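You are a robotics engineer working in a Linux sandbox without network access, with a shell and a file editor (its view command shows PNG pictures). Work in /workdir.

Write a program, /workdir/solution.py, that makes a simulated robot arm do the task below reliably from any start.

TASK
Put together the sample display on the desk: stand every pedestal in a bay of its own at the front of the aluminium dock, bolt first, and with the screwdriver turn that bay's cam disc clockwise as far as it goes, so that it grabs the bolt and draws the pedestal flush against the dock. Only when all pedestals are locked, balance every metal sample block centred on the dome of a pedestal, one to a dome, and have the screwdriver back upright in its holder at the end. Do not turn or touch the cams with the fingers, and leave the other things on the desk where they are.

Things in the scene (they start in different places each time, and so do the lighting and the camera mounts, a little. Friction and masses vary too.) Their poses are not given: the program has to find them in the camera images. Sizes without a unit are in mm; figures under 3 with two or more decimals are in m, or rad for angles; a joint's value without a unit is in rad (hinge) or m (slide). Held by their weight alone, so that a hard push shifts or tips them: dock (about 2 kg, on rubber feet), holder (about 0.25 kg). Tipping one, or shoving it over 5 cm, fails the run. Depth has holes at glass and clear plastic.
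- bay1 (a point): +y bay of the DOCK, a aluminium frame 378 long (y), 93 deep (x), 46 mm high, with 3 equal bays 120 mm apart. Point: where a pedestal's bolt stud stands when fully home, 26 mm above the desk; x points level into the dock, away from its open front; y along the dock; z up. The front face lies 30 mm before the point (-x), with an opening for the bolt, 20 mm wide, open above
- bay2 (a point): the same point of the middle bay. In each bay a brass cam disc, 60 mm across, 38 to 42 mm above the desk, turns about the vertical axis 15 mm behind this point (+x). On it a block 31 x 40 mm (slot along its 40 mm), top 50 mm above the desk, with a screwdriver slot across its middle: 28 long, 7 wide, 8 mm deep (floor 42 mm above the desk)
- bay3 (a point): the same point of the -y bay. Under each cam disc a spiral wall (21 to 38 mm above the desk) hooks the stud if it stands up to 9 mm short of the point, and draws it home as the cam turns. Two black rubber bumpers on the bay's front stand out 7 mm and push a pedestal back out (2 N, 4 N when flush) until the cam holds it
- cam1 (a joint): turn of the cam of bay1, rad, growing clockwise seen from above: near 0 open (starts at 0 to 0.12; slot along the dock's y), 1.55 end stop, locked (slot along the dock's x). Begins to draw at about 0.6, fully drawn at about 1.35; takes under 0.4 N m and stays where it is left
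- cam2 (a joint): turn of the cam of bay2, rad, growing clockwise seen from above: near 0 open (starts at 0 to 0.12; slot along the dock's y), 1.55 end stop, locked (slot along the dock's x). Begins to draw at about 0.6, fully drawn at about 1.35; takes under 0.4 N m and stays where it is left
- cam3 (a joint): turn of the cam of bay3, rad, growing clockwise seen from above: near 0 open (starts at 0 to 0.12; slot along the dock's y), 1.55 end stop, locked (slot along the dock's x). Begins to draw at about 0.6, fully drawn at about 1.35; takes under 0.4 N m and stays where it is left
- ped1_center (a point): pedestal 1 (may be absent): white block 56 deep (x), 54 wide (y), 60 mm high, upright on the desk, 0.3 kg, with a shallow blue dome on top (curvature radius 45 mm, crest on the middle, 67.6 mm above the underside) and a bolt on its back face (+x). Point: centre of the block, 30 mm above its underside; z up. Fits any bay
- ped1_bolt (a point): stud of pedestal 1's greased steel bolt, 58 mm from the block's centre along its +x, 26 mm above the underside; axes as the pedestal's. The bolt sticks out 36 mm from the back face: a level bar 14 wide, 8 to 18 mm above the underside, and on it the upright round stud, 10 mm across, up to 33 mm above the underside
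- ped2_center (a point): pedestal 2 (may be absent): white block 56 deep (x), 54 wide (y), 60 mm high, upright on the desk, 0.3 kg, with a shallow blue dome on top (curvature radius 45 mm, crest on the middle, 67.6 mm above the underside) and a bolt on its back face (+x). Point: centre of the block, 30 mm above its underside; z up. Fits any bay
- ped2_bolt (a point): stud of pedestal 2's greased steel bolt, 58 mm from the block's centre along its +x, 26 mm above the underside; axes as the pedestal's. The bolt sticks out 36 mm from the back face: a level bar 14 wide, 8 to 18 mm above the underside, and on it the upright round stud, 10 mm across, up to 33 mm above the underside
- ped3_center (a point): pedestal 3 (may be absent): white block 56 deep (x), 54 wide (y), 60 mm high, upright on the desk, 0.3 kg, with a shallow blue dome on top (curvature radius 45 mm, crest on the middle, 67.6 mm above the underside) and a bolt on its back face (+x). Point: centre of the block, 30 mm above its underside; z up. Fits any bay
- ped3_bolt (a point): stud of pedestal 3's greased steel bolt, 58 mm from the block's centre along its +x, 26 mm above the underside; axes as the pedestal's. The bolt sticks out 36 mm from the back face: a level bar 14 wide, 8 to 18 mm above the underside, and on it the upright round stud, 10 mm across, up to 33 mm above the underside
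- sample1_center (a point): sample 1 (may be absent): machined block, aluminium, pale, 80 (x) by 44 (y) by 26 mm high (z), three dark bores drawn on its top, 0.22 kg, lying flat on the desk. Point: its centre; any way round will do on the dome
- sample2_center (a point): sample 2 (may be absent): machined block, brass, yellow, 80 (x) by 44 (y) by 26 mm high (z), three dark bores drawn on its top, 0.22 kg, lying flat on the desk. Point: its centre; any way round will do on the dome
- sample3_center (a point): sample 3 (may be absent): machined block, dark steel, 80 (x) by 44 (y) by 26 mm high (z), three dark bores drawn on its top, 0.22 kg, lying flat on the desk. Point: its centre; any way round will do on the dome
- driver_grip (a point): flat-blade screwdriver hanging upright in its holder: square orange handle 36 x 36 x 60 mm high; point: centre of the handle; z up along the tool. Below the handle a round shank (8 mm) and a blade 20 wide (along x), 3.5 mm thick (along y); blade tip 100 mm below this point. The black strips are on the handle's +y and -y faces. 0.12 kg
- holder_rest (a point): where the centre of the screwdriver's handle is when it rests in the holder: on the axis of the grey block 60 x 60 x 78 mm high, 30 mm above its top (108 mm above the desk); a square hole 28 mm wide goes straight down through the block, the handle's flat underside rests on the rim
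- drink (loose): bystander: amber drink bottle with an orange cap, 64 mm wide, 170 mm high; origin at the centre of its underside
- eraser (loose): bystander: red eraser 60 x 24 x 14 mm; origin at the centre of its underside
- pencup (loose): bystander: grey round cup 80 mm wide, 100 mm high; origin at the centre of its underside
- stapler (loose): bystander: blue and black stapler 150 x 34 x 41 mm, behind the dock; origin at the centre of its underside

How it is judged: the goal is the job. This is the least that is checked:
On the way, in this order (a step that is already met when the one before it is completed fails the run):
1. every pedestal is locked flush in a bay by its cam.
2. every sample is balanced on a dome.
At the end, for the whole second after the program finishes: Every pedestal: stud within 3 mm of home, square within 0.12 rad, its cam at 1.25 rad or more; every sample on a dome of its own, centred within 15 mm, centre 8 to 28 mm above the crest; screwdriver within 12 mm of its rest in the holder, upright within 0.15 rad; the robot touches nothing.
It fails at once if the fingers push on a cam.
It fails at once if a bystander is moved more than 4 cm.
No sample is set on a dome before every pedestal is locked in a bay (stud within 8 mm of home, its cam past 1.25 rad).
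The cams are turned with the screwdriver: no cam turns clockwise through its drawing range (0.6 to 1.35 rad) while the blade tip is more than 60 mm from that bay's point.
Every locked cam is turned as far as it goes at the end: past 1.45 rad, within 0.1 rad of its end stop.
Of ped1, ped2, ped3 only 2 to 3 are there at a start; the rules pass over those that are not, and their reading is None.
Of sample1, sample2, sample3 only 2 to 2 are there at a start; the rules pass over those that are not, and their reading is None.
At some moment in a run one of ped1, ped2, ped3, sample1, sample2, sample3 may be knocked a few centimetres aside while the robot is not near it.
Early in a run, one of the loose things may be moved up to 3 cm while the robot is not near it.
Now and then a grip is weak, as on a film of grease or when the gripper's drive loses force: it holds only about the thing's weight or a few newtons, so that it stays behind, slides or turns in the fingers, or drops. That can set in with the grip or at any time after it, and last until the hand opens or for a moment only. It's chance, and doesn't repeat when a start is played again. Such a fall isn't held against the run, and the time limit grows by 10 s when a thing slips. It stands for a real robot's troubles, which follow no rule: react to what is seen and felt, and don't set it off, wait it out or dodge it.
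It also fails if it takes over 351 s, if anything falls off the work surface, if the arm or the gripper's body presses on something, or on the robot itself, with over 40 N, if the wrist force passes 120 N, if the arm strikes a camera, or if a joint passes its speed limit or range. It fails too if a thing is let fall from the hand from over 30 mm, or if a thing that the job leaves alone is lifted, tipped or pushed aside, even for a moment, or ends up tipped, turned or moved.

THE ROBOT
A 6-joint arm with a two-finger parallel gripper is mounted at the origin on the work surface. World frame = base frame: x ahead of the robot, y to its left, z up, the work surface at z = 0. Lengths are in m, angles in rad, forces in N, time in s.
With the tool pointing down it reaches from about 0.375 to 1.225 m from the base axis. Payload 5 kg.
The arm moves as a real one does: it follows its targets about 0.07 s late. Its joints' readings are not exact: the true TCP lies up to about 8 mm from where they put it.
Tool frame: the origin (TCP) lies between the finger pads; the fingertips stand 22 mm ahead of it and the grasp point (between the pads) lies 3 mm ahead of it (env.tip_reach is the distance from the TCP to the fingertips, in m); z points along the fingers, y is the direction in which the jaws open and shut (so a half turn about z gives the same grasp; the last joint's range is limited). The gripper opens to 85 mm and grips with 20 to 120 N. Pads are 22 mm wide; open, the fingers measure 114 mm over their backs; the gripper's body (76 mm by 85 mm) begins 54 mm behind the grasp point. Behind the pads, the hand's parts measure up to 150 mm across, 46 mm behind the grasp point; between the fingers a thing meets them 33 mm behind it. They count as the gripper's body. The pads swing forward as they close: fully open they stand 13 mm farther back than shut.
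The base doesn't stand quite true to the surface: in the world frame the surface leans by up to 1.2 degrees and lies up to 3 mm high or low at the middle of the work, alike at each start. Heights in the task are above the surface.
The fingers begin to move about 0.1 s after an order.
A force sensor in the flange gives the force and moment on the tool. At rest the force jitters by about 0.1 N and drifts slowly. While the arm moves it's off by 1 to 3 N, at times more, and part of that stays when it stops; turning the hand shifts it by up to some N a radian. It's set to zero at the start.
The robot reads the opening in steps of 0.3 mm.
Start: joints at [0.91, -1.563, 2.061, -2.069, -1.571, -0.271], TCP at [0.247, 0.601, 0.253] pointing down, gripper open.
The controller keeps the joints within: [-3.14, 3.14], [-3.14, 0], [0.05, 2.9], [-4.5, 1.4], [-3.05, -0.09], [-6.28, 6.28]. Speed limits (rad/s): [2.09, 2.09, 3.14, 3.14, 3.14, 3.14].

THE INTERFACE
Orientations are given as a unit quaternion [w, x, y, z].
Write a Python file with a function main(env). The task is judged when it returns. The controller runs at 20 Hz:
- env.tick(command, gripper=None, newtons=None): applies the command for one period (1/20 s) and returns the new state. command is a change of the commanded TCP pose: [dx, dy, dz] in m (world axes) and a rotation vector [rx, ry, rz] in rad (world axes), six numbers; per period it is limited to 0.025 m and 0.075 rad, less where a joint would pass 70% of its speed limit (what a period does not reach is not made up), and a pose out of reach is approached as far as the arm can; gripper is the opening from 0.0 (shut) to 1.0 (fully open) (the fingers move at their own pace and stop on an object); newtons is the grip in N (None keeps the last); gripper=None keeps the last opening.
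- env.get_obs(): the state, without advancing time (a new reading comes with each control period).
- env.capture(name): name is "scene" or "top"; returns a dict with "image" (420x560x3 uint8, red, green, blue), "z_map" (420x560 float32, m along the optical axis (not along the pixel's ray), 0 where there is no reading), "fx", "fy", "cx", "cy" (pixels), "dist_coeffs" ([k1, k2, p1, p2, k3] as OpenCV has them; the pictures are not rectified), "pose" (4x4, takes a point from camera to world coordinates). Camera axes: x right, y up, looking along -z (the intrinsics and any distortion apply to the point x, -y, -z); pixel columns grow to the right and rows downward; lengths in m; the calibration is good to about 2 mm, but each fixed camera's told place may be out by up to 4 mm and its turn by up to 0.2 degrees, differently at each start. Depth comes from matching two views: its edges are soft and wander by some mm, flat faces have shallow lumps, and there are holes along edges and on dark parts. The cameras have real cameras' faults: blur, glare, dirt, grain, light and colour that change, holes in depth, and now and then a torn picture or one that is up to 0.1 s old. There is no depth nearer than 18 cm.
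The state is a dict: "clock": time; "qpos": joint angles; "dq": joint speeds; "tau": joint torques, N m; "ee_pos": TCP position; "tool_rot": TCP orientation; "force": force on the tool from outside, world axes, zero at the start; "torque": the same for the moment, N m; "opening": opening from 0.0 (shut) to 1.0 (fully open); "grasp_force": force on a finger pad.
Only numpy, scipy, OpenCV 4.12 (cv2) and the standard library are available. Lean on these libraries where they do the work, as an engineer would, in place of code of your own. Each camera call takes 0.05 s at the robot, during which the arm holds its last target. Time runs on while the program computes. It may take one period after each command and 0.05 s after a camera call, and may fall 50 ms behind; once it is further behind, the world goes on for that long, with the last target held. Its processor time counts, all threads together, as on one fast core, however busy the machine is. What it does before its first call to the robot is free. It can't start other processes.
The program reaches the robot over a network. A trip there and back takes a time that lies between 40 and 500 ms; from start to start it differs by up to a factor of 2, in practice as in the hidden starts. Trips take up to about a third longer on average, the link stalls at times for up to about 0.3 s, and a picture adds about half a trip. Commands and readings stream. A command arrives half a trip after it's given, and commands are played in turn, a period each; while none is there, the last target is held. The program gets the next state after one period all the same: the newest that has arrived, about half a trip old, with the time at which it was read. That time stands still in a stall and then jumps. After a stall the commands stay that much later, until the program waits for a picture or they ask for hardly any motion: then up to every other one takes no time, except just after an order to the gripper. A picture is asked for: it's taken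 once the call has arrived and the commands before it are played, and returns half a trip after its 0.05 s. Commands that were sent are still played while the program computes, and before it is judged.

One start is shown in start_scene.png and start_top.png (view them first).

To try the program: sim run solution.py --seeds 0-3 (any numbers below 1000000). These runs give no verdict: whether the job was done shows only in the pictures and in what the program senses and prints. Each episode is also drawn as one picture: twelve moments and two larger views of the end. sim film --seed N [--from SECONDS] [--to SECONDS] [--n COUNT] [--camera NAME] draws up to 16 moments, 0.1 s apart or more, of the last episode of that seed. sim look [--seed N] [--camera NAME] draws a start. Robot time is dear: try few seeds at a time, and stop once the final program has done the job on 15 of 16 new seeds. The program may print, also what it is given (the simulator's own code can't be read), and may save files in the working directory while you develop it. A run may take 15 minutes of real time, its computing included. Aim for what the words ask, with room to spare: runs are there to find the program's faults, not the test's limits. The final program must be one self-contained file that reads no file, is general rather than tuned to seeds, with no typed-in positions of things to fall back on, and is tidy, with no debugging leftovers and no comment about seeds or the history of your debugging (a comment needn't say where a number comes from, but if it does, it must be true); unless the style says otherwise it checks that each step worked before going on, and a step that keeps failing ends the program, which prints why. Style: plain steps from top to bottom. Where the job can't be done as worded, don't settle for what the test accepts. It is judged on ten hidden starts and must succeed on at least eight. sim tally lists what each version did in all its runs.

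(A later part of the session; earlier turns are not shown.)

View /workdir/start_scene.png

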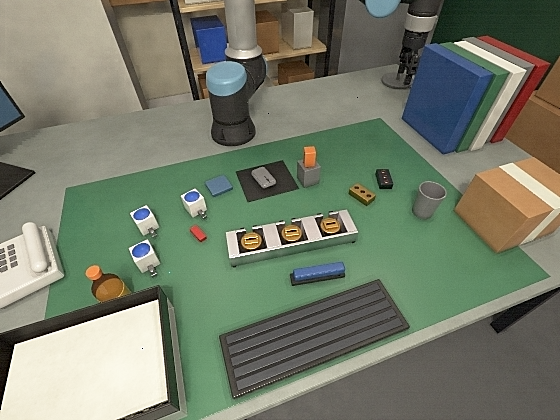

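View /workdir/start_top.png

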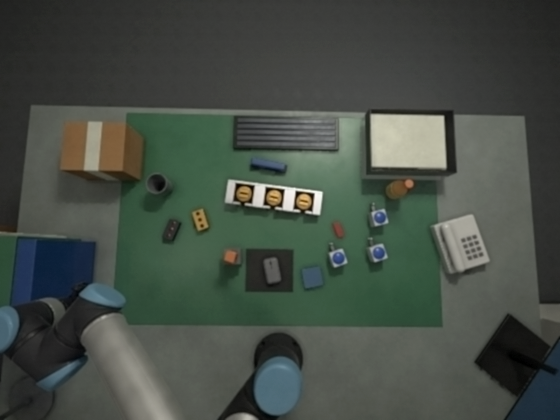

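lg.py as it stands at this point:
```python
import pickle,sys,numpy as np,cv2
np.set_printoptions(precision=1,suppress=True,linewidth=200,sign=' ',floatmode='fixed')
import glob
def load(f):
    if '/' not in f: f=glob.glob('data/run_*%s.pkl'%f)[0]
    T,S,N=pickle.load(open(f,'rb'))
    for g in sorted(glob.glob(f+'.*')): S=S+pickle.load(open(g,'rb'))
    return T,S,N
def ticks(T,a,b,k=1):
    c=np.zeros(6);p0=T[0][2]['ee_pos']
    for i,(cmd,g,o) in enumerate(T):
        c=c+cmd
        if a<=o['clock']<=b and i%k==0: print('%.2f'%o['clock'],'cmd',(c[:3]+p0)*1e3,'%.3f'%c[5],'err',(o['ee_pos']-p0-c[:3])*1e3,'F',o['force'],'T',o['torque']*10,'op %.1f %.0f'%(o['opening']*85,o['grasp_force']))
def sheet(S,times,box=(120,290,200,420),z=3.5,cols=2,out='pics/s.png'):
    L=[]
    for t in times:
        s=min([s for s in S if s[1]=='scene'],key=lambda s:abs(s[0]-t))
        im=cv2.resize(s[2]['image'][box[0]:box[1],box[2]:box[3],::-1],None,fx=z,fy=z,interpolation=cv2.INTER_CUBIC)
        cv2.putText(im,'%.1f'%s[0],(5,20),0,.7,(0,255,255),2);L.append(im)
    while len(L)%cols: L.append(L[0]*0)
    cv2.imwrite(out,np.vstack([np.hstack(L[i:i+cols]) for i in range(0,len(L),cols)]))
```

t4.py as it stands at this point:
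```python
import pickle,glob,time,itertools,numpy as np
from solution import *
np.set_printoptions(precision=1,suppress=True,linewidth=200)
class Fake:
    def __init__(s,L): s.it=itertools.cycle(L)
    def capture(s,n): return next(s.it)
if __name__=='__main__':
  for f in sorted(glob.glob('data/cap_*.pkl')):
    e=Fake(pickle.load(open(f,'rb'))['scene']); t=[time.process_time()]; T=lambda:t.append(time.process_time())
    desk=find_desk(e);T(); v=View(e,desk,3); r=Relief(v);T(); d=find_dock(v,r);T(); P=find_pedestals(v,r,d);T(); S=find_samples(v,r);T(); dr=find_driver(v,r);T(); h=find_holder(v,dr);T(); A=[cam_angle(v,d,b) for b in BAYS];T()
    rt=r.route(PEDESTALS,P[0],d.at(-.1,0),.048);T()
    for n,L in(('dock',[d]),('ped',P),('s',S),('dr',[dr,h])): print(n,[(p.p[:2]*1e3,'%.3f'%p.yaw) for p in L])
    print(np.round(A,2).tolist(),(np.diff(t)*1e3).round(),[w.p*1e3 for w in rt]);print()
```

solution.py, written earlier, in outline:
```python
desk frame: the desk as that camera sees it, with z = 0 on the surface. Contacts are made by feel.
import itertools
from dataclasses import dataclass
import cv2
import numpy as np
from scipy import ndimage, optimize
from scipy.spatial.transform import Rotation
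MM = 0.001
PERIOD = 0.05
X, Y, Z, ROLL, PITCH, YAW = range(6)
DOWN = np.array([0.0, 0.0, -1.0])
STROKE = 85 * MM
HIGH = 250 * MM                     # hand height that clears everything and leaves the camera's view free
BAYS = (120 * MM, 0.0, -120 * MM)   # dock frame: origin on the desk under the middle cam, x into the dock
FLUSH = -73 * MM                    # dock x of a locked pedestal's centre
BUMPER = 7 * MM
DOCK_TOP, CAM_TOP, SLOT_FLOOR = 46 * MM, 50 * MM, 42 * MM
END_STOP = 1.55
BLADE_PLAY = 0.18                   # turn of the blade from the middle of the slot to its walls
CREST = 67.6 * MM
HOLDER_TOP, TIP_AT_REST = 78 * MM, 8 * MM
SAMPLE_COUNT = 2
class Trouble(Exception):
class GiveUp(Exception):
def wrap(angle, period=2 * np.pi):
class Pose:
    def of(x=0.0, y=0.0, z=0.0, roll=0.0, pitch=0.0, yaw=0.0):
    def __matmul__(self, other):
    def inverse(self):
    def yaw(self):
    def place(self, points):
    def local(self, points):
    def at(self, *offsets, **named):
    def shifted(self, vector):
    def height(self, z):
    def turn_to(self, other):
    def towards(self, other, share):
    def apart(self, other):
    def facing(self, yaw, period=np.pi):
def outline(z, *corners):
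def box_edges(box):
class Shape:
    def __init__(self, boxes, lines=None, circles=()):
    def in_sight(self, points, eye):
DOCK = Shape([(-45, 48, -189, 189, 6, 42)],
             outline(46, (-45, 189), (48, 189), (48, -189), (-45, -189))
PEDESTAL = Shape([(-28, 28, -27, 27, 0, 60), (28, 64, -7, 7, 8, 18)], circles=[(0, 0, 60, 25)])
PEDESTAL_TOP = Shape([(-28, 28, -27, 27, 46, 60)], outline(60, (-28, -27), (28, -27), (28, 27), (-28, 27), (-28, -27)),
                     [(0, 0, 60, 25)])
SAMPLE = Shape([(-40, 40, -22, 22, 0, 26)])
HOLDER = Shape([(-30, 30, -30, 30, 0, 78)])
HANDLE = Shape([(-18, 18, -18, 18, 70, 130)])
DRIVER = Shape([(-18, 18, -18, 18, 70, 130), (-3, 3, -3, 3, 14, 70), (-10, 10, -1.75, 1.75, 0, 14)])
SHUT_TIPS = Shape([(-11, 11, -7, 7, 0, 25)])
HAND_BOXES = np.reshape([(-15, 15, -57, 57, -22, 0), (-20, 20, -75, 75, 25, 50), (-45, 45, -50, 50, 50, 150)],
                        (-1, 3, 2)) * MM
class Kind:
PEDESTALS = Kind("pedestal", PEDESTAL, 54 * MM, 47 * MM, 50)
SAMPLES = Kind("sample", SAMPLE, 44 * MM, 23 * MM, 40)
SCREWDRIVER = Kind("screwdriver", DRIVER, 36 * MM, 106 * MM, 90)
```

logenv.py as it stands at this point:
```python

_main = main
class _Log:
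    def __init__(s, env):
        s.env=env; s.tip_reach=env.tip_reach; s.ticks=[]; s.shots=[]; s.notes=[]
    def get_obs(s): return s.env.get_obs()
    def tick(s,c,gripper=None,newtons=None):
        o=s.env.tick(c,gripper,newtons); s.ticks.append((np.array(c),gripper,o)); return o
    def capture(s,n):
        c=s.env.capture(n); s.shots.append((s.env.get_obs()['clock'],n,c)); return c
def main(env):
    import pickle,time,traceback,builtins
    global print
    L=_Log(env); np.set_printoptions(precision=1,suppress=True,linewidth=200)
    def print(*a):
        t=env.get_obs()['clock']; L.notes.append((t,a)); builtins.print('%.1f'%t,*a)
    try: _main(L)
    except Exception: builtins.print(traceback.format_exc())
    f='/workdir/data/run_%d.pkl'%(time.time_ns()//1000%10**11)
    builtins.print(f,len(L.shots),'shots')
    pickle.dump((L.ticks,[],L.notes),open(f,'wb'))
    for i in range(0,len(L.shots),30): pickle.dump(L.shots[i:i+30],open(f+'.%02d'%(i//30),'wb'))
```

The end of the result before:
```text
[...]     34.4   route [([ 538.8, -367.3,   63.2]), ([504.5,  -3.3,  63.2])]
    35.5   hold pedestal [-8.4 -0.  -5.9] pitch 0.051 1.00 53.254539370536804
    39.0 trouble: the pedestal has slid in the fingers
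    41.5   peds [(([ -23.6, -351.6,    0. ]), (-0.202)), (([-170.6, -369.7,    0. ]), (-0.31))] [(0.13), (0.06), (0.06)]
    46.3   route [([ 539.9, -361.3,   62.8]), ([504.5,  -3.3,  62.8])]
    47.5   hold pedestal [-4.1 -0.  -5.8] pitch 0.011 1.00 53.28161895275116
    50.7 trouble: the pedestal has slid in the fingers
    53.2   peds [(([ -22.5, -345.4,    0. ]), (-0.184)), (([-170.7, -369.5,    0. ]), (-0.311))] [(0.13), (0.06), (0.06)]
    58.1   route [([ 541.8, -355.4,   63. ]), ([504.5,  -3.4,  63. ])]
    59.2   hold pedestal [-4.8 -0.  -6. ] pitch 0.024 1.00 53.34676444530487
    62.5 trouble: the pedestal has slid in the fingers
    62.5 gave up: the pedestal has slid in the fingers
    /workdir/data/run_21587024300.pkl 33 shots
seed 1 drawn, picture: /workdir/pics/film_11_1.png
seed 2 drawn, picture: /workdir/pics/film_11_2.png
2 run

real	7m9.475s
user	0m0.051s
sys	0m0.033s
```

```bash
cd /workdir; python3 - <<'E'
from lg import *
T,S,N=load('21587024300')
ticks(T,32.9,39,2)
sheet(S,[32,35,44,47],box=(170,290,70,230),z=5)
T,S,N=load('21879569983')
print();ticks(T,45.8,47.6,2);print();ticks(T,81,88,4);print(); ticks(T,203.5,209,3)
E
```

View /workdir/pics/s.png

View /workdir/pics/film_11_1.png

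```text
Traceback (most recent call last):
  File "<stdin>", line 2, in <module>
  File "/workdir/lg.py", line 6, in load
    T,S,N=pickle.load(open(f,'rb'))
          ~~~~~~~~~~~^^^^^^^^^^^^^^
ModuleNotFoundError: No module named 'program'
```

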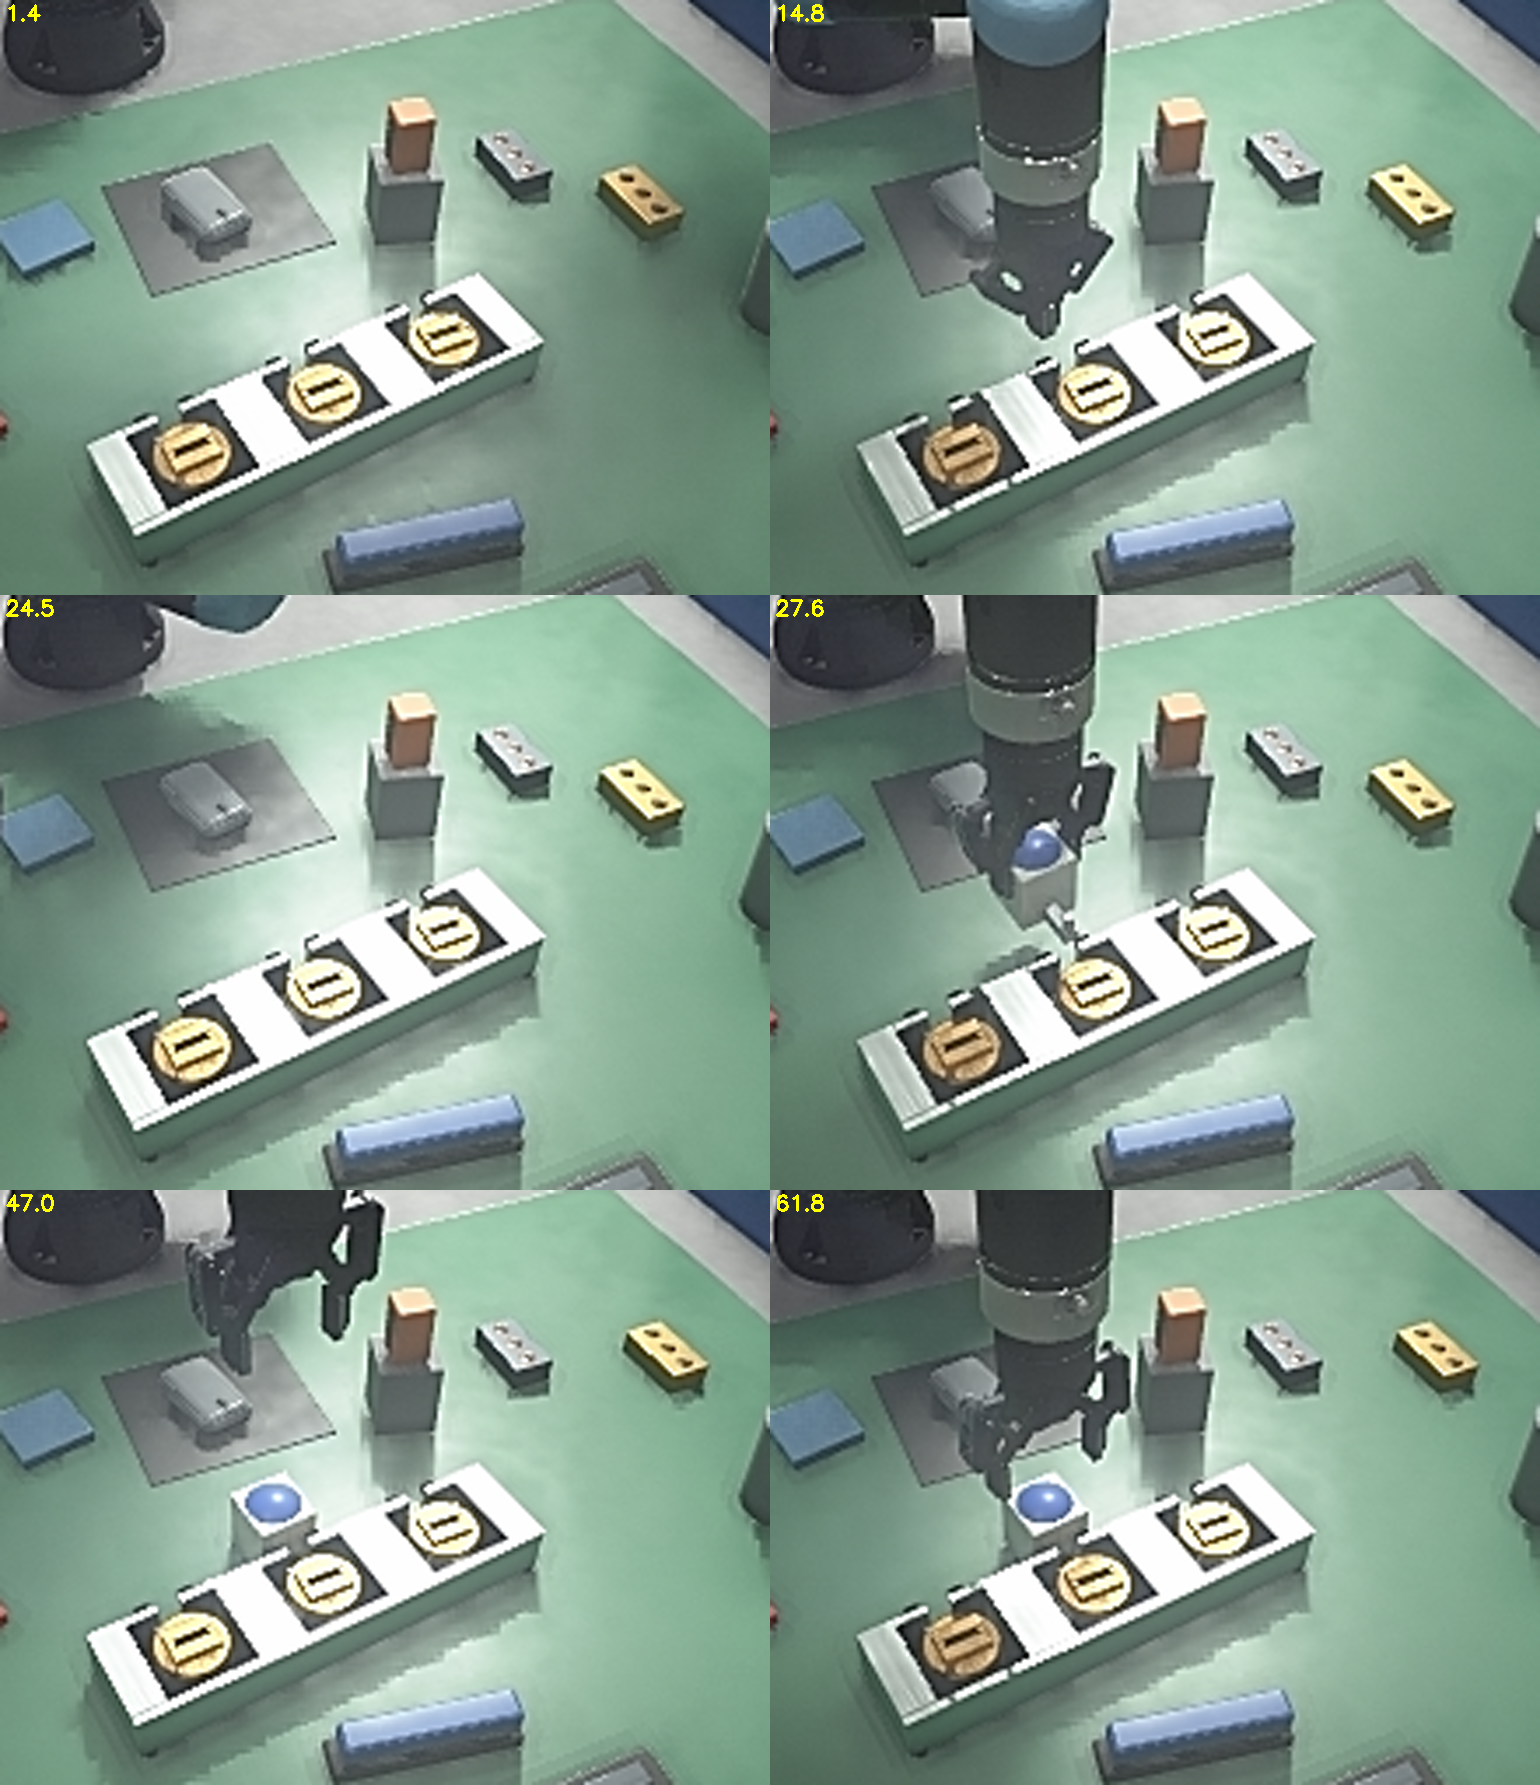

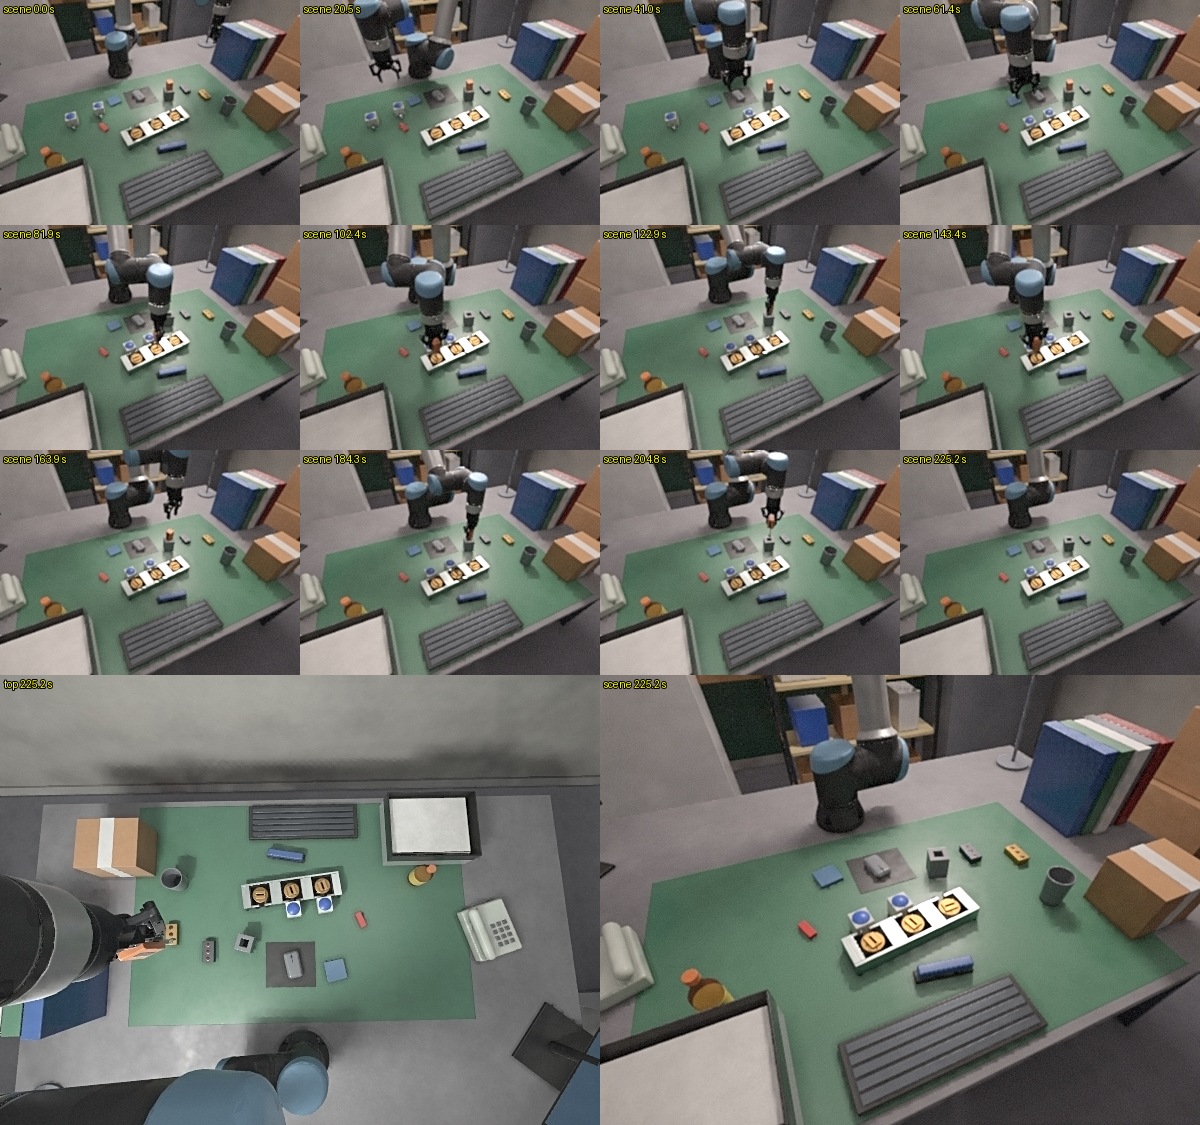

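```bash
cd /workdir; sed -i 's/L.notes.append((t,a))/L.notes.append((t,str(a)))/' logenv.py; sed -i '1a import solution; sys.modules["program"]=solution' lg.py; python3 - <<'E'
from lg import *
T,S,N=load('21587024300')
ticks(T,33.5,38,2)
sheet(S,[32,35,44,47],box=(170,290,70,230),z=5)
T,S,N=load('21879569983')
print();ticks(T,45.8,47.6,2);print();ticks(T,81,88,4);print(); ticks(T,203.5,207.5,4)
E
```

View /workdir/pics/s.png

```text
33.56 cmd [ 541.1 -369.0   38.9] -1.497 err [ 0.1 -0.1  0.2] F [-1.9 -1.0  2.1] T [-0.7  0.3 -0.3] op 53.5 23
33.65 cmd [ 541.1 -369.0   38.9] -1.497 err [ 0.1 -0.1  0.2] F [-2.0 -1.0  2.5] T [-0.7  0.2 -0.3] op 53.5 23
33.74 cmd [ 541.1 -369.0   38.9] -1.497 err [ 0.1 -0.2  0.2] F [-2.6 -1.0  2.5] T [-0.6  0.3 -0.2] op 53.5 23
33.85 cmd [ 541.1 -369.0   38.9] -1.497 err [ 0.1 -0.2  0.2] F [-2.3 -0.8  2.4] T [-0.7  0.2 -0.4] op 53.5 23
33.94 cmd [ 541.1 -369.0   38.9] -1.497 err [ 0.1 -0.2  0.2] F [-3.8  0.4 14.3] T [ 6.0  5.8 -0.1] op 53.3 49
34.06 cmd [ 541.1 -369.0   38.9] -1.497 err [ 0.2 -0.2  0.3] F [-1.5 -1.4  4.0] T [ 0.1 -0.0 -0.1] op 53.0 54
34.15 cmd [ 541.1 -369.0   38.9] -1.497 err [ 0.2 -0.2  0.3] F [-1.7 -1.4  4.1] T [-0.1 -0.0 -0.2] op 53.0 54
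34.26 cmd [ 541.1 -369.0   38.9] -1.497 err [ 0.2 -0.2  0.3] F [-1.5 -1.2  4.1] T [-0.0  0.0 -0.2] op 53.0 54
34.36 cmd [ 541.1 -369.0   38.9] -1.497 err [ 0.2 -0.2  0.3] F [-1.5 -1.4  4.1] T [ 0.1  0.1 -0.2] op 53.0 54
34.45 cmd [ 541.0 -369.1   44.1] -1.497 err [ 0.2 -0.2 -4.9] F [-1.6 -1.2  3.9] T [-0.0 -0.0 -0.2] op 53.0 54
34.47 cmd [ 541.0 -369.2   52.4] -1.497 err [  0.3  -0.1 -13.3] F [-1.4 -1.3  4.0] T [-0.0  0.0 -0.2] op 53.0 54
34.65 cmd [ 541.0 -369.2   53.9] -1.497 err [ -0.1   0.4 -13.2] F [-2.2 -0.9 -4.4] T [ 0.4  0.4 -0.3] op 53.0 53
34.75 cmd [ 541.0 -369.2   53.9] -1.497 err [-0.2  0.3 -6.9] F [-2.4 -1.0 -3.5] T [ 0.4  0.2 -0.2] op 53.0 53
34.85 cmd [ 541.0 -369.2   53.9] -1.497 err [ 0.0  0.0 -0.7] F [-2.0 -1.4 -1.3] T [ 0.1 -0.1 -0.3] op 53.0 53
34.95 cmd [ 541.0 -369.2   53.9] -1.497 err [-0.0  0.0  0.0] F [-1.9 -1.2 -3.4] T [ 0.2  0.2 -0.1] op 53.0 53
35.84 cmd [ 541.0 -369.2   53.9] -1.497 err [-0.1  0.2 -0.2] F [-2.0 -1.2 -3.4] T [ 0.2  0.2 -0.1] op 53.0 53
35.93 cmd [ 541.0 -369.2   53.9] -1.497 err [-0.1  0.2 -0.2] F [-2.0 -1.2 -3.2] T [ 0.2  0.0 -0.2] op 53.0 53
36.02 cmd [ 541.0 -369.2   53.9] -1.497 err [-0.1  0.2 -0.2] F [-1.8 -1.0 -3.0] T [ 0.4  0.1 -0.2] op 53.0 53
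36.13 cmd [ 541.0 -369.2   53.2] -1.497 err [-0.2  0.2  0.5] F [-2.1 -1.2 -3.2] T [ 0.2  0.1 -0.2] op 53.0 53
36.23 cmd [ 541.0 -369.2   51.8] -1.497 err [-0.2  0.2  1.9] F [-2.0 -1.3 -3.4] T [ 0.3  0.2 -0.1] op 53.0 53
36.33 cmd [ 541.0 -369.2   50.4] -1.497 err [-0.1  0.1  2.7] F [-2.2 -0.8 -3.0] T [ 0.2  0.2 -0.3] op 53.0 53
36.44 cmd [ 541.0 -369.1   49.1] -1.497 err [-0.2  0.1  2.5] F [-2.8 -1.5 -3.0] T [ 0.0  0.1 -0.1] op 53.0 53
36.53 cmd [ 541.0 -369.1   47.8] -1.497 err [-0.2  0.2  2.6] F [-1.7 -1.2 -2.4] T [ 0.1  0.2 -0.2] op 53.0 53
36.64 cmd [ 541.0 -369.1   46.4] -1.497 err [-0.1  0.2  2.6] F [-2.1 -1.5 -2.7] T [ 0.1  0.1 -0.1] op 53.0 53
36.73 cmd [ 541.0 -369.1   45.2] -1.497 err [-0.2  0.1  2.6] F [-1.6 -0.8 -2.4] T [ 0.0  0.1 -0.1] op 53.0 53
36.83 cmd [ 541.1 -369.1   43.8] -1.497 err [-0.2  0.1  2.6] F [-1.4 -0.8 -2.9] T [-0.0  0.0 -0.2] op 53.0 53
36.93 cmd [ 541.1 -369.1   42.4] -1.497 err [-0.2  0.1  2.7] F [-1.9 -1.0 -2.6] T [ 0.1  0.2 -0.1] op 53.0 53
37.03 cmd [ 541.1 -369.1   41.1] -1.497 err [-0.2  0.1  2.7] F [-1.8 -0.9 -2.2] T [ 0.0  0.2 -0.2] op 53.0 53
37.13 cmd [ 541.1 -369.0   39.9] -1.497 err [-0.2  0.1  2.5] F [-1.0 -0.5 -2.5] T [-0.1  0.2 -0.1] op 53.0 53
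37.23 cmd [ 541.1 -369.0   38.5] -1.497 err [-0.2  0.1  2.7] F [-1.7 -0.9 -3.2] T [ 0.1  0.2 -0.2] op 53.0 53
37.33 cmd [ 541.1 -369.0   37.3] -1.497 err [-0.2  0.1  2.6] F [-1.7 -0.4 -2.2] T [-0.2  0.2 -0.3] op 53.0 53
37.43 cmd [ 541.1 -369.0   35.9] -1.497 err [ 0.1 -0.2  3.1] F [-6.0  2.4 18.9] T [ 9.4  8.5 -0.1] op 53.0 56
37.53 cmd [ 541.1 -369.0   35.9] -1.497 err [ 0.9 -1.0  2.9] F [-8.8  4.3 40.0] T [ 22.0  15.5   0.3] op 53.0 58
37.59 cmd [ 541.1 -369.0   35.9] -1.497 err [ 1.3 -1.5  2.8] F [-9.5  5.2 53.2] T [ 30.1  19.8   0.6] op 53.0 60
37.59 cmd [ 541.1 -369.0   35.9] -1.497 err [ 1.3 -1.5  2.8] F [-9.5  5.2 53.2] T [ 30.1  19.8   0.6] op 53.0 60
37.83 cmd [ 541.1 -369.0   35.9] -1.497 err [ 1.7 -1.9  2.8] F [-9.1  5.4 53.1] T [ 30.8  18.9   0.8] op 53.0 60
37.94 cmd [ 541.1 -369.0   36.8] -1.497 err [ 1.8 -1.9  2.0] F [-9.2  5.3 53.0] T [ 30.7  18.8   0.8] op 53.0 60

45.86 cmd [ 397.7 -384.4   38.0] -1.214 err [-0.0  0.0 -0.0] F [-4.3  0.2  0.3] T [ 0.3  0.5 -0.2] op 62.7 0
45.96 cmd [ 397.7 -384.4   38.0] -1.214 err [-0.0  0.0 -0.0] F [-4.2 -0.1  0.2] T [ 0.1  0.4 -0.2] op 58.9 0
46.06 cmd [ 397.7 -384.4   38.0] -1.214 err [ 0.0 -0.0  0.0] F [-4.4 -0.2  0.8] T [-0.8  0.6 -0.2] op 55.2 0
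46.16 cmd [ 397.7 -384.4   38.0] -1.214 err [ 0.1 -0.2  0.2] F [-5.0  0.8  5.3] T [ 3.6  2.2  0.0] op 53.5 20
46.26 cmd [ 397.7 -384.4   38.0] -1.214 err [ 0.1 -0.2  0.2] F [-5.1  0.8  4.9] T [ 3.3  2.0 -0.1] op 53.5 20
46.36 cmd [ 397.7 -384.4   38.0] -1.214 err [ 0.1 -0.2  0.2] F [-4.9  0.8  4.9] T [ 3.3  2.0  0.0] op 53.5 20
46.46 cmd [ 397.7 -384.4   38.0] -1.214 err [ 0.2 -0.4  0.4] F [-5.1  1.9  8.4] T [ 6.4  1.8  0.1] op 53.3 52
46.56 cmd [ 397.7 -384.4   38.0] -1.214 err [ 0.2 -0.3  0.3] F [-5.3  1.0  7.8] T [ 4.7  2.0 -0.1] op 53.3 52
46.66 cmd [ 397.7 -384.4   38.0] -1.214 err [ 0.2 -0.4  0.3] F [-5.4  1.1  7.9] T [ 4.6  1.9 -0.2] op 53.3 52
46.76 cmd [ 397.7 -384.4   38.0] -1.214 err [ 0.2 -0.4  0.3] F [-5.2  1.2  7.6] T [ 4.7  2.1 -0.0] op 53.3 52
46.86 cmd [ 397.6 -384.4   43.1] -1.214 err [ 0.2 -0.3 -4.8] F [-5.2  1.1  7.8] T [ 4.6  2.1 -0.1] op 53.3 52
46.96 cmd [ 397.5 -384.5   51.5] -1.214 err [  0.1   0.1 -12.8] F [-5.2  0.9 -4.2] T [ 0.2  0.4 -0.2] op 53.0 53
47.06 cmd [ 397.5 -384.5   53.0] -1.214 err [-0.2  0.4 -8.4] F [-4.8  1.3 -6.1] T [ 0.8 -0.1 -0.2] op 52.7 61
47.16 cmd [ 397.5 -384.5   53.0] -1.214 err [-0.0  0.1 -1.3] F [-4.9  0.4 -2.4] T [ 0.1  0.7 -0.3] op 52.7 61
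47.26 cmd [ 397.5 -384.5   53.0] -1.214 err [-0.0  0.0  0.0] F [-4.7 -0.0 -3.4] T [ 0.3  0.7 -0.2] op 52.7 61
47.36 cmd [ 397.5 -384.5   53.0] -1.214 err [-0.1  0.2 -0.1] F [-4.9 -0.3 -3.7] T [ 0.3  0.9 -0.2] op 52.7 61

81.17 cmd [ 609.8   29.6  147.1] 0.447 err [-0.1  0.0 -0.1] F [ 1.1  2.0 -0.7] T [ 0.2  0.4 -0.1] op 36.1 85
81.37 cmd [ 609.9   29.6  147.1] 0.357 err [-0.2  0.0 -0.1] F [ 0.8  1.6 -1.1] T [ 0.3  0.3 -0.2] op 36.1 85
81.57 cmd [ 610.0   29.6  147.1] 0.267 err [-0.2  0.0 -0.1] F [ 1.5  2.0 -0.1] T [ 0.0  0.4 -0.0] op 36.1 85
81.77 cmd [ 610.1   29.5  147.1] 0.177 err [-0.2  0.0 -0.1] F [ 0.6  0.7 -0.9] T [ 0.0  0.2  0.1] op 36.1 85
81.97 cmd [ 610.2   29.5  147.1] 0.087 err [-0.2  0.0 -0.1] F [ 1.1  0.9 -1.2] T [-0.1  0.5 -0.1] op 36.1 85
82.17 cmd [ 610.3   29.5  147.1] -0.003 err [-0.2  0.0 -0.1] F [ 0.7  0.9 -1.7] T [ 0.1 -0.6  0.6] op 36.1 86
82.37 cmd [ 610.4   29.4  147.1] -0.093 err [-0.2  0.0 -0.1] F [ 1.6 -0.4 -1.5] T [-1.9 -5.2  0.6] op 36.1 86
82.57 cmd [ 610.7   29.3  147.1] -0.183 err [-0.2  0.0 -0.0] F [ 0.2 -0.5 -1.9] T [-2.5 -7.2  0.7] op 36.1 86
82.76 cmd [ 611.0   29.2  147.1] -0.273 err [-0.2  0.0 -0.0] F [ 2.8 -0.3 -1.8] T [-3.0 -8.5  0.6] op 36.1 86
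82.97 cmd [ 611.3   29.1  147.1] -0.363 err [-0.2  0.1  0.0] F [ 1.8 -0.8 -2.6] T [-3.2 -9.1  0.4] op 36.1 86
83.17 cmd [ 611.6   28.9  147.1] -0.453 err [-0.2  0.1  0.0] F [ 0.9 -1.5 -2.0] T [-3.1 -9.3  0.5] op 36.1 86
83.37 cmd [ 611.9   28.8  147.1] -0.543 err [-0.2  0.1  0.0] F [ 0.6 -0.5 -2.4] T [-3.3 -9.4  0.6] op 36.1 86
83.56 cmd [ 612.1   28.6  147.1] -0.633 err [-0.1  0.1  0.1] F [-0.1 -1.5 -2.6] T [-3.7 -9.2  0.7] op 36.1 86
83.77 cmd [ 612.4   28.4  147.1] -0.700 err [-0.2  0.1  0.0] F [ 0.4 -1.0 -2.1] T [-3.9 -8.6  0.8] op 36.1 86
83.97 cmd [ 612.7   28.2  147.1] -0.790 err [-0.2  0.2  0.0] F [-0.4 -1.3 -1.5] T [-4.5 -8.5  1.1] op 36.1 86
84.16 cmd [ 612.9   28.0  147.1] -0.880 err [-0.2  0.2  0.0] F [-0.6 -1.2 -1.9] T [-4.7 -7.9  1.1] op 36.1 86
84.37 cmd [ 613.1   27.8  147.1] -0.970 err [-0.2  0.1  0.0] F [-1.7 -2.3 -2.7] T [-6.0 -8.3  1.0] op 36.1 86
84.56 cmd [ 613.4   27.6  147.1] -1.010 err [-0.1  0.1  0.0] F [-2.2 -2.2 -2.9] T [-6.8 -7.7  1.5] op 36.1 87
84.77 cmd [ 613.6   27.4  147.1] -1.050 err [-0.1  0.1  0.0] F [-2.2 -1.4 -1.9] T [-5.6 -6.3  1.7] op 36.1 87
84.97 cmd [ 613.7   27.2  147.1] -1.090 err [-0.1  0.1  0.0] F [-2.0 -1.3 -1.9] T [-4.3 -5.3  1.8] op 36.1 87
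85.17 cmd [ 613.8   27.1  147.1] -1.130 err [-0.1  0.1  0.0] F [-3.3 -0.7 -2.0] T [-3.8 -4.6  1.6] op 36.1 87
85.37 cmd [ 614.0   26.9  147.1] -1.170 err [-0.1  0.1  0.0] F [-3.4 -1.7 -0.7] T [-5.1 -4.3  0.8] op 36.1 86
85.57 cmd [ 614.1   26.8  147.1] -1.210 err [-0.1  0.1  0.0] F [-3.8 -1.4 -0.9] T [-5.1 -3.5  0.8] op 36.1 86
85.77 cmd [ 614.1   26.6  147.1] -1.250 err [-0.0  0.1  0.0] F [-4.4 -0.9 -0.4] T [-4.6 -3.1  0.6] op 36.1 86
85.97 cmd [ 614.2   26.4  147.1] -1.290 err [-0.1  0.1  0.0] F [-4.8 -0.5 -1.3] T [-4.5 -2.8  0.5] op 36.1 86
86.17 cmd [ 614.3   26.3  147.1] -1.330 err [-0.0  0.1  0.0] F [-4.2 -0.7 -1.1] T [-4.6 -2.5  0.5] op 36.1 86
86.37 cmd [ 614.4   26.1  147.1] -1.370 err [-0.1  0.1 -0.0] F [-4.7 -0.9 -0.4] T [-4.7 -2.2  0.7] op 36.1 86
86.57 cmd [ 614.4   26.0  147.1] -1.410 err [-0.0  0.1 -0.0] F [-5.2 -1.0 -0.8] T [-4.9 -1.6  0.5] op 36.1 86
86.77 cmd [ 614.4   25.8  147.1] -1.450 err [-0.0  0.1  0.0] F [-5.2 -0.2 -0.9] T [-4.2 -1.5  1.5] op 36.1 87
86.97 cmd [ 614.5   25.7  147.1] -1.470 err [-0.0  0.0 -0.0] F [-5.8 -0.5 -0.6] T [-3.9 -0.4  3.1] op 36.1 89
87.17 cmd [ 614.5   25.7  147.1] -1.470 err [-0.0 -0.0 -0.0] F [-5.5 -0.6 -0.3] T [-3.2 -0.6  4.2] op 36.1 90
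87.37 cmd [ 614.5   25.7  147.1] -1.465 err [ 0.0 -0.0  0.0] F [-5.8 -0.5 -0.4] T [-3.1 -0.5  4.1] op 36.1 90
87.57 cmd [ 614.5   25.9  147.1] -1.357 err [-0.0 -0.1 -0.0] F [-5.3  0.4  0.1] T [-3.1 -0.6  3.2] op 36.1 89
87.77 cmd [ 614.5   26.0  147.1] -1.249 err [-0.1 -0.1 -0.0] F [-5.6 -0.3 -0.5] T [-1.3  0.1 -0.3] op 36.1 85
87.97 cmd [ 614.5   25.9  150.9] -1.244 err [-0.1  0.0 -3.9] F [-5.0  0.5 -0.8] T [-0.1  0.7 -0.3] op 36.1 85

203.65 cmd [ 415.3  203.0  127.9] -2.012 err [  0.5   0.2 -16.7] F [-8.2  2.5  8.8] T [-0.4  5.7 -0.8] op 35.3 86
203.85 cmd [ 415.1  202.8  148.4] -2.012 err [  0.2   0.3 -31.7] F [-5.9  2.3 -1.4] T [ 0.0  0.5 -0.7] op 35.3 87
204.05 cmd [ 414.9  202.6  171.4] -2.012 err [  0.2   0.4 -41.8] F [-6.7  3.1 -2.7] T [ 0.2  0.5 -0.8] op 35.3 87
204.24 cmd [ 414.7  202.4  190.2] -2.012 err [  0.2   0.4 -40.7] F [-6.0  2.4 -0.5] T [ 0.1  0.6 -0.7] op 35.3 87
204.45 cmd [ 414.7  202.3  199.3] -2.012 err [  0.2   0.3 -26.1] F [-6.9  2.0 -1.1] T [ 0.0  0.8 -0.7] op 35.3 87
204.60 cmd [ 414.6  202.2  210.8] -2.012 err [  0.2   0.2 -23.2] F [-6.9  2.9 -2.3] T [ 0.2  0.8 -0.7] op 35.3 87
204.85 cmd [ 414.5  202.1  227.3] -2.012 err [  0.2   0.3 -27.8] F [-5.8  2.4 -1.6] T [ 0.2  0.2 -0.8] op 35.3 87
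205.05 cmd [ 414.4  201.9  246.0] -2.012 err [ -0.0   0.3 -33.8] F [-5.7  2.7 -1.4] T [ 0.2  0.7 -0.7] op 35.3 87
205.25 cmd [ 414.4  201.8  267.1] -2.012 err [ -0.0   0.3 -38.3] F [-5.7  3.6 -1.3] T [ 0.1  0.8 -0.7] op 35.3 87
205.45 cmd [ 414.4  201.6  291.1] -2.012 err [ -0.0   0.3 -43.3] F [-7.0  2.7 -1.0] T [ 0.2  0.7 -0.7] op 35.3 87
205.65 cmd [ 414.4  201.4  318.3] -2.012 err [ -0.1   0.4 -49.1] F [-5.4  2.0 -1.4] T [ 0.2  0.7 -0.7] op 35.3 87
205.85 cmd [ 414.5  201.2  349.1] -2.012 err [ -0.2   0.4 -55.6] F [-7.0  4.0 -1.9] T [ 0.1  0.7 -0.7] op 35.3 87
206.04 cmd [ 414.7  201.0  383.9] -2.012 err [ -0.3   0.4 -64.2] F [-5.9  3.1 -1.5] T [ 0.2  0.7 -0.8] op 35.3 87
206.25 cmd [ 414.9  200.7  423.4] -2.012 err [ -0.5   0.4 -71.4] F [-6.1  2.6 -3.1] T [-0.0  0.6 -0.7] op 35.3 87
206.45 cmd [ 415.4  200.5  468.2] -2.012 err [ -0.8   0.4 -80.9] F [-7.4  1.5 -0.6] T [ 0.1  0.7 -0.8] op 35.3 87
```

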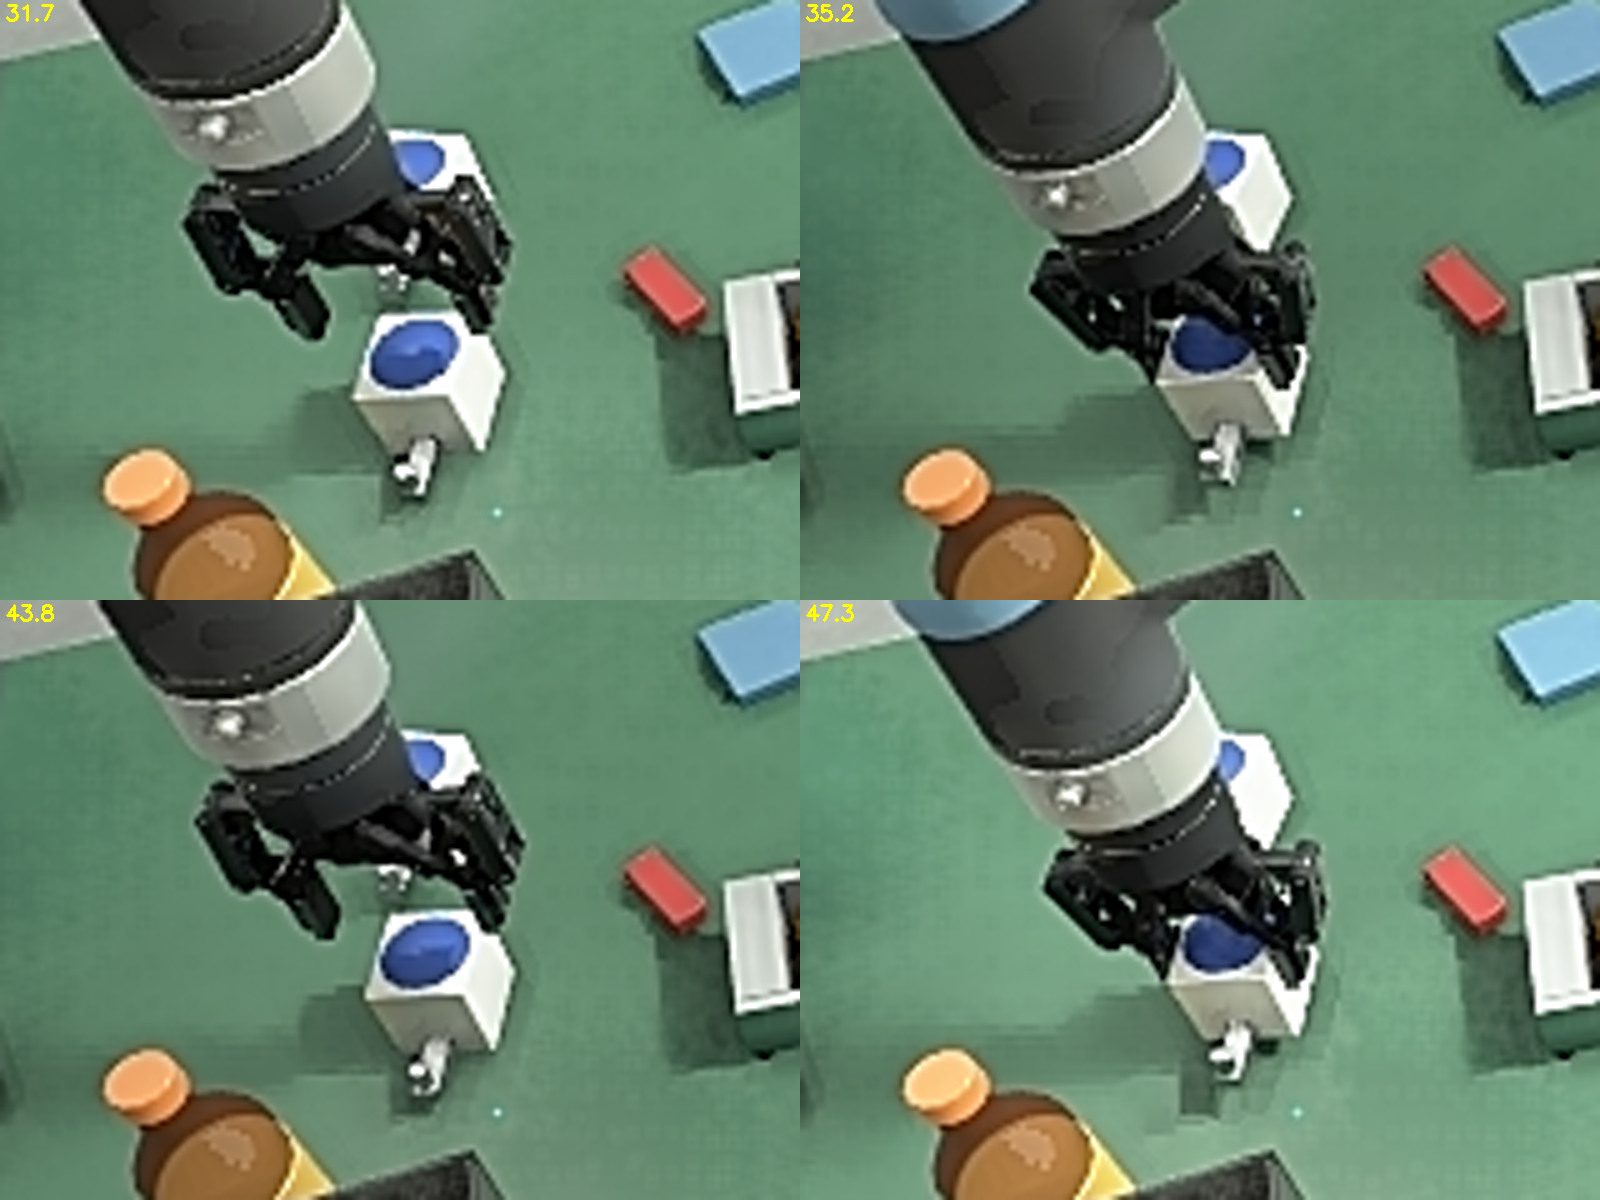

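```bash
cd /workdir; cat >> t4.py <<'E'
def draw(v,shape,pose,img,Z,col=(255,0,255)):
    k=shape.in_sight(shape.edges,pose.local(v.camera.p))
    for u in v.project(pose.place(shape.edges[k]))[0]:
        cv2.circle(img,tuple(((u+.5)*Z-.5).round().astype(int)),1,col,-1)
def viewat(T,S,desk,t,n=2):
    ss=sorted(S,key=lambda s:abs(s[0]-t))[:n]; v=View(Fake([s[2] for s in ss]),desk,n)
    o=min(T,key=lambda k:abs(k[2]['clock']-min(s[0] for s in ss)))[2]
    return v, desk.inverse@Pose(o['ee_pos'],Rotation.from_quat(np.roll(o['tool_rot'],-1)).as_matrix()@Arm.FLIP)
def tile(v,c,things,Z=10,w=20,h=20):
    u=v.project(c)[0].astype(int); x0,y0=u[0]-w,u[1]-h
    img=cv2.resize(v.image[y0:y0+2*h,x0:x0+2*w],None,fx=Z,fy=Z,interpolation=cv2.INTER_CUBIC).clip(0,255).astype('u1'); raw=img.copy()
    for shape,pose,col in things:
        k=shape.in_sight(shape.edges,pose.local(v.camera.p))
        for q in v.project(pose.place(shape.edges[k]))[0]-[x0,y0]: cv2.circle(img,tuple(((q+.5)*Z-.5).round().astype(int)),1,col,-1)
    return np.vstack([raw,img])[...,::-1]
E
cat > t6.py <<'E'
from t4 import *
from lg import *
L=[]
for f,t,w,w2 in (('21879569983',6.7,(4.7,1.3,4),(8,3.3,4)),('21587024300',7.2,(-2.7,1.2,2.1),(.6,3.2,2.1))):
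    T,S,N=load(f); desk=find_desk(Fake([s[2] for s in S[:3]]))
    v,h=viewat(T,S,desk,t,3); h=h.at(z=-.022)
    L.append(tile(v,h.p+[0,0,.02],[(SHUT_TIPS,h.shifted(np.array(w)*MM),(255,0,255)),(SHUT_TIPS,h.shifted(np.array(w2)*MM),(255,255,0))],Z=16))
cv2.imwrite('pics/s.png',np.hstack(L))
E
python3 t6.py
```

View /workdir/pics/s.png

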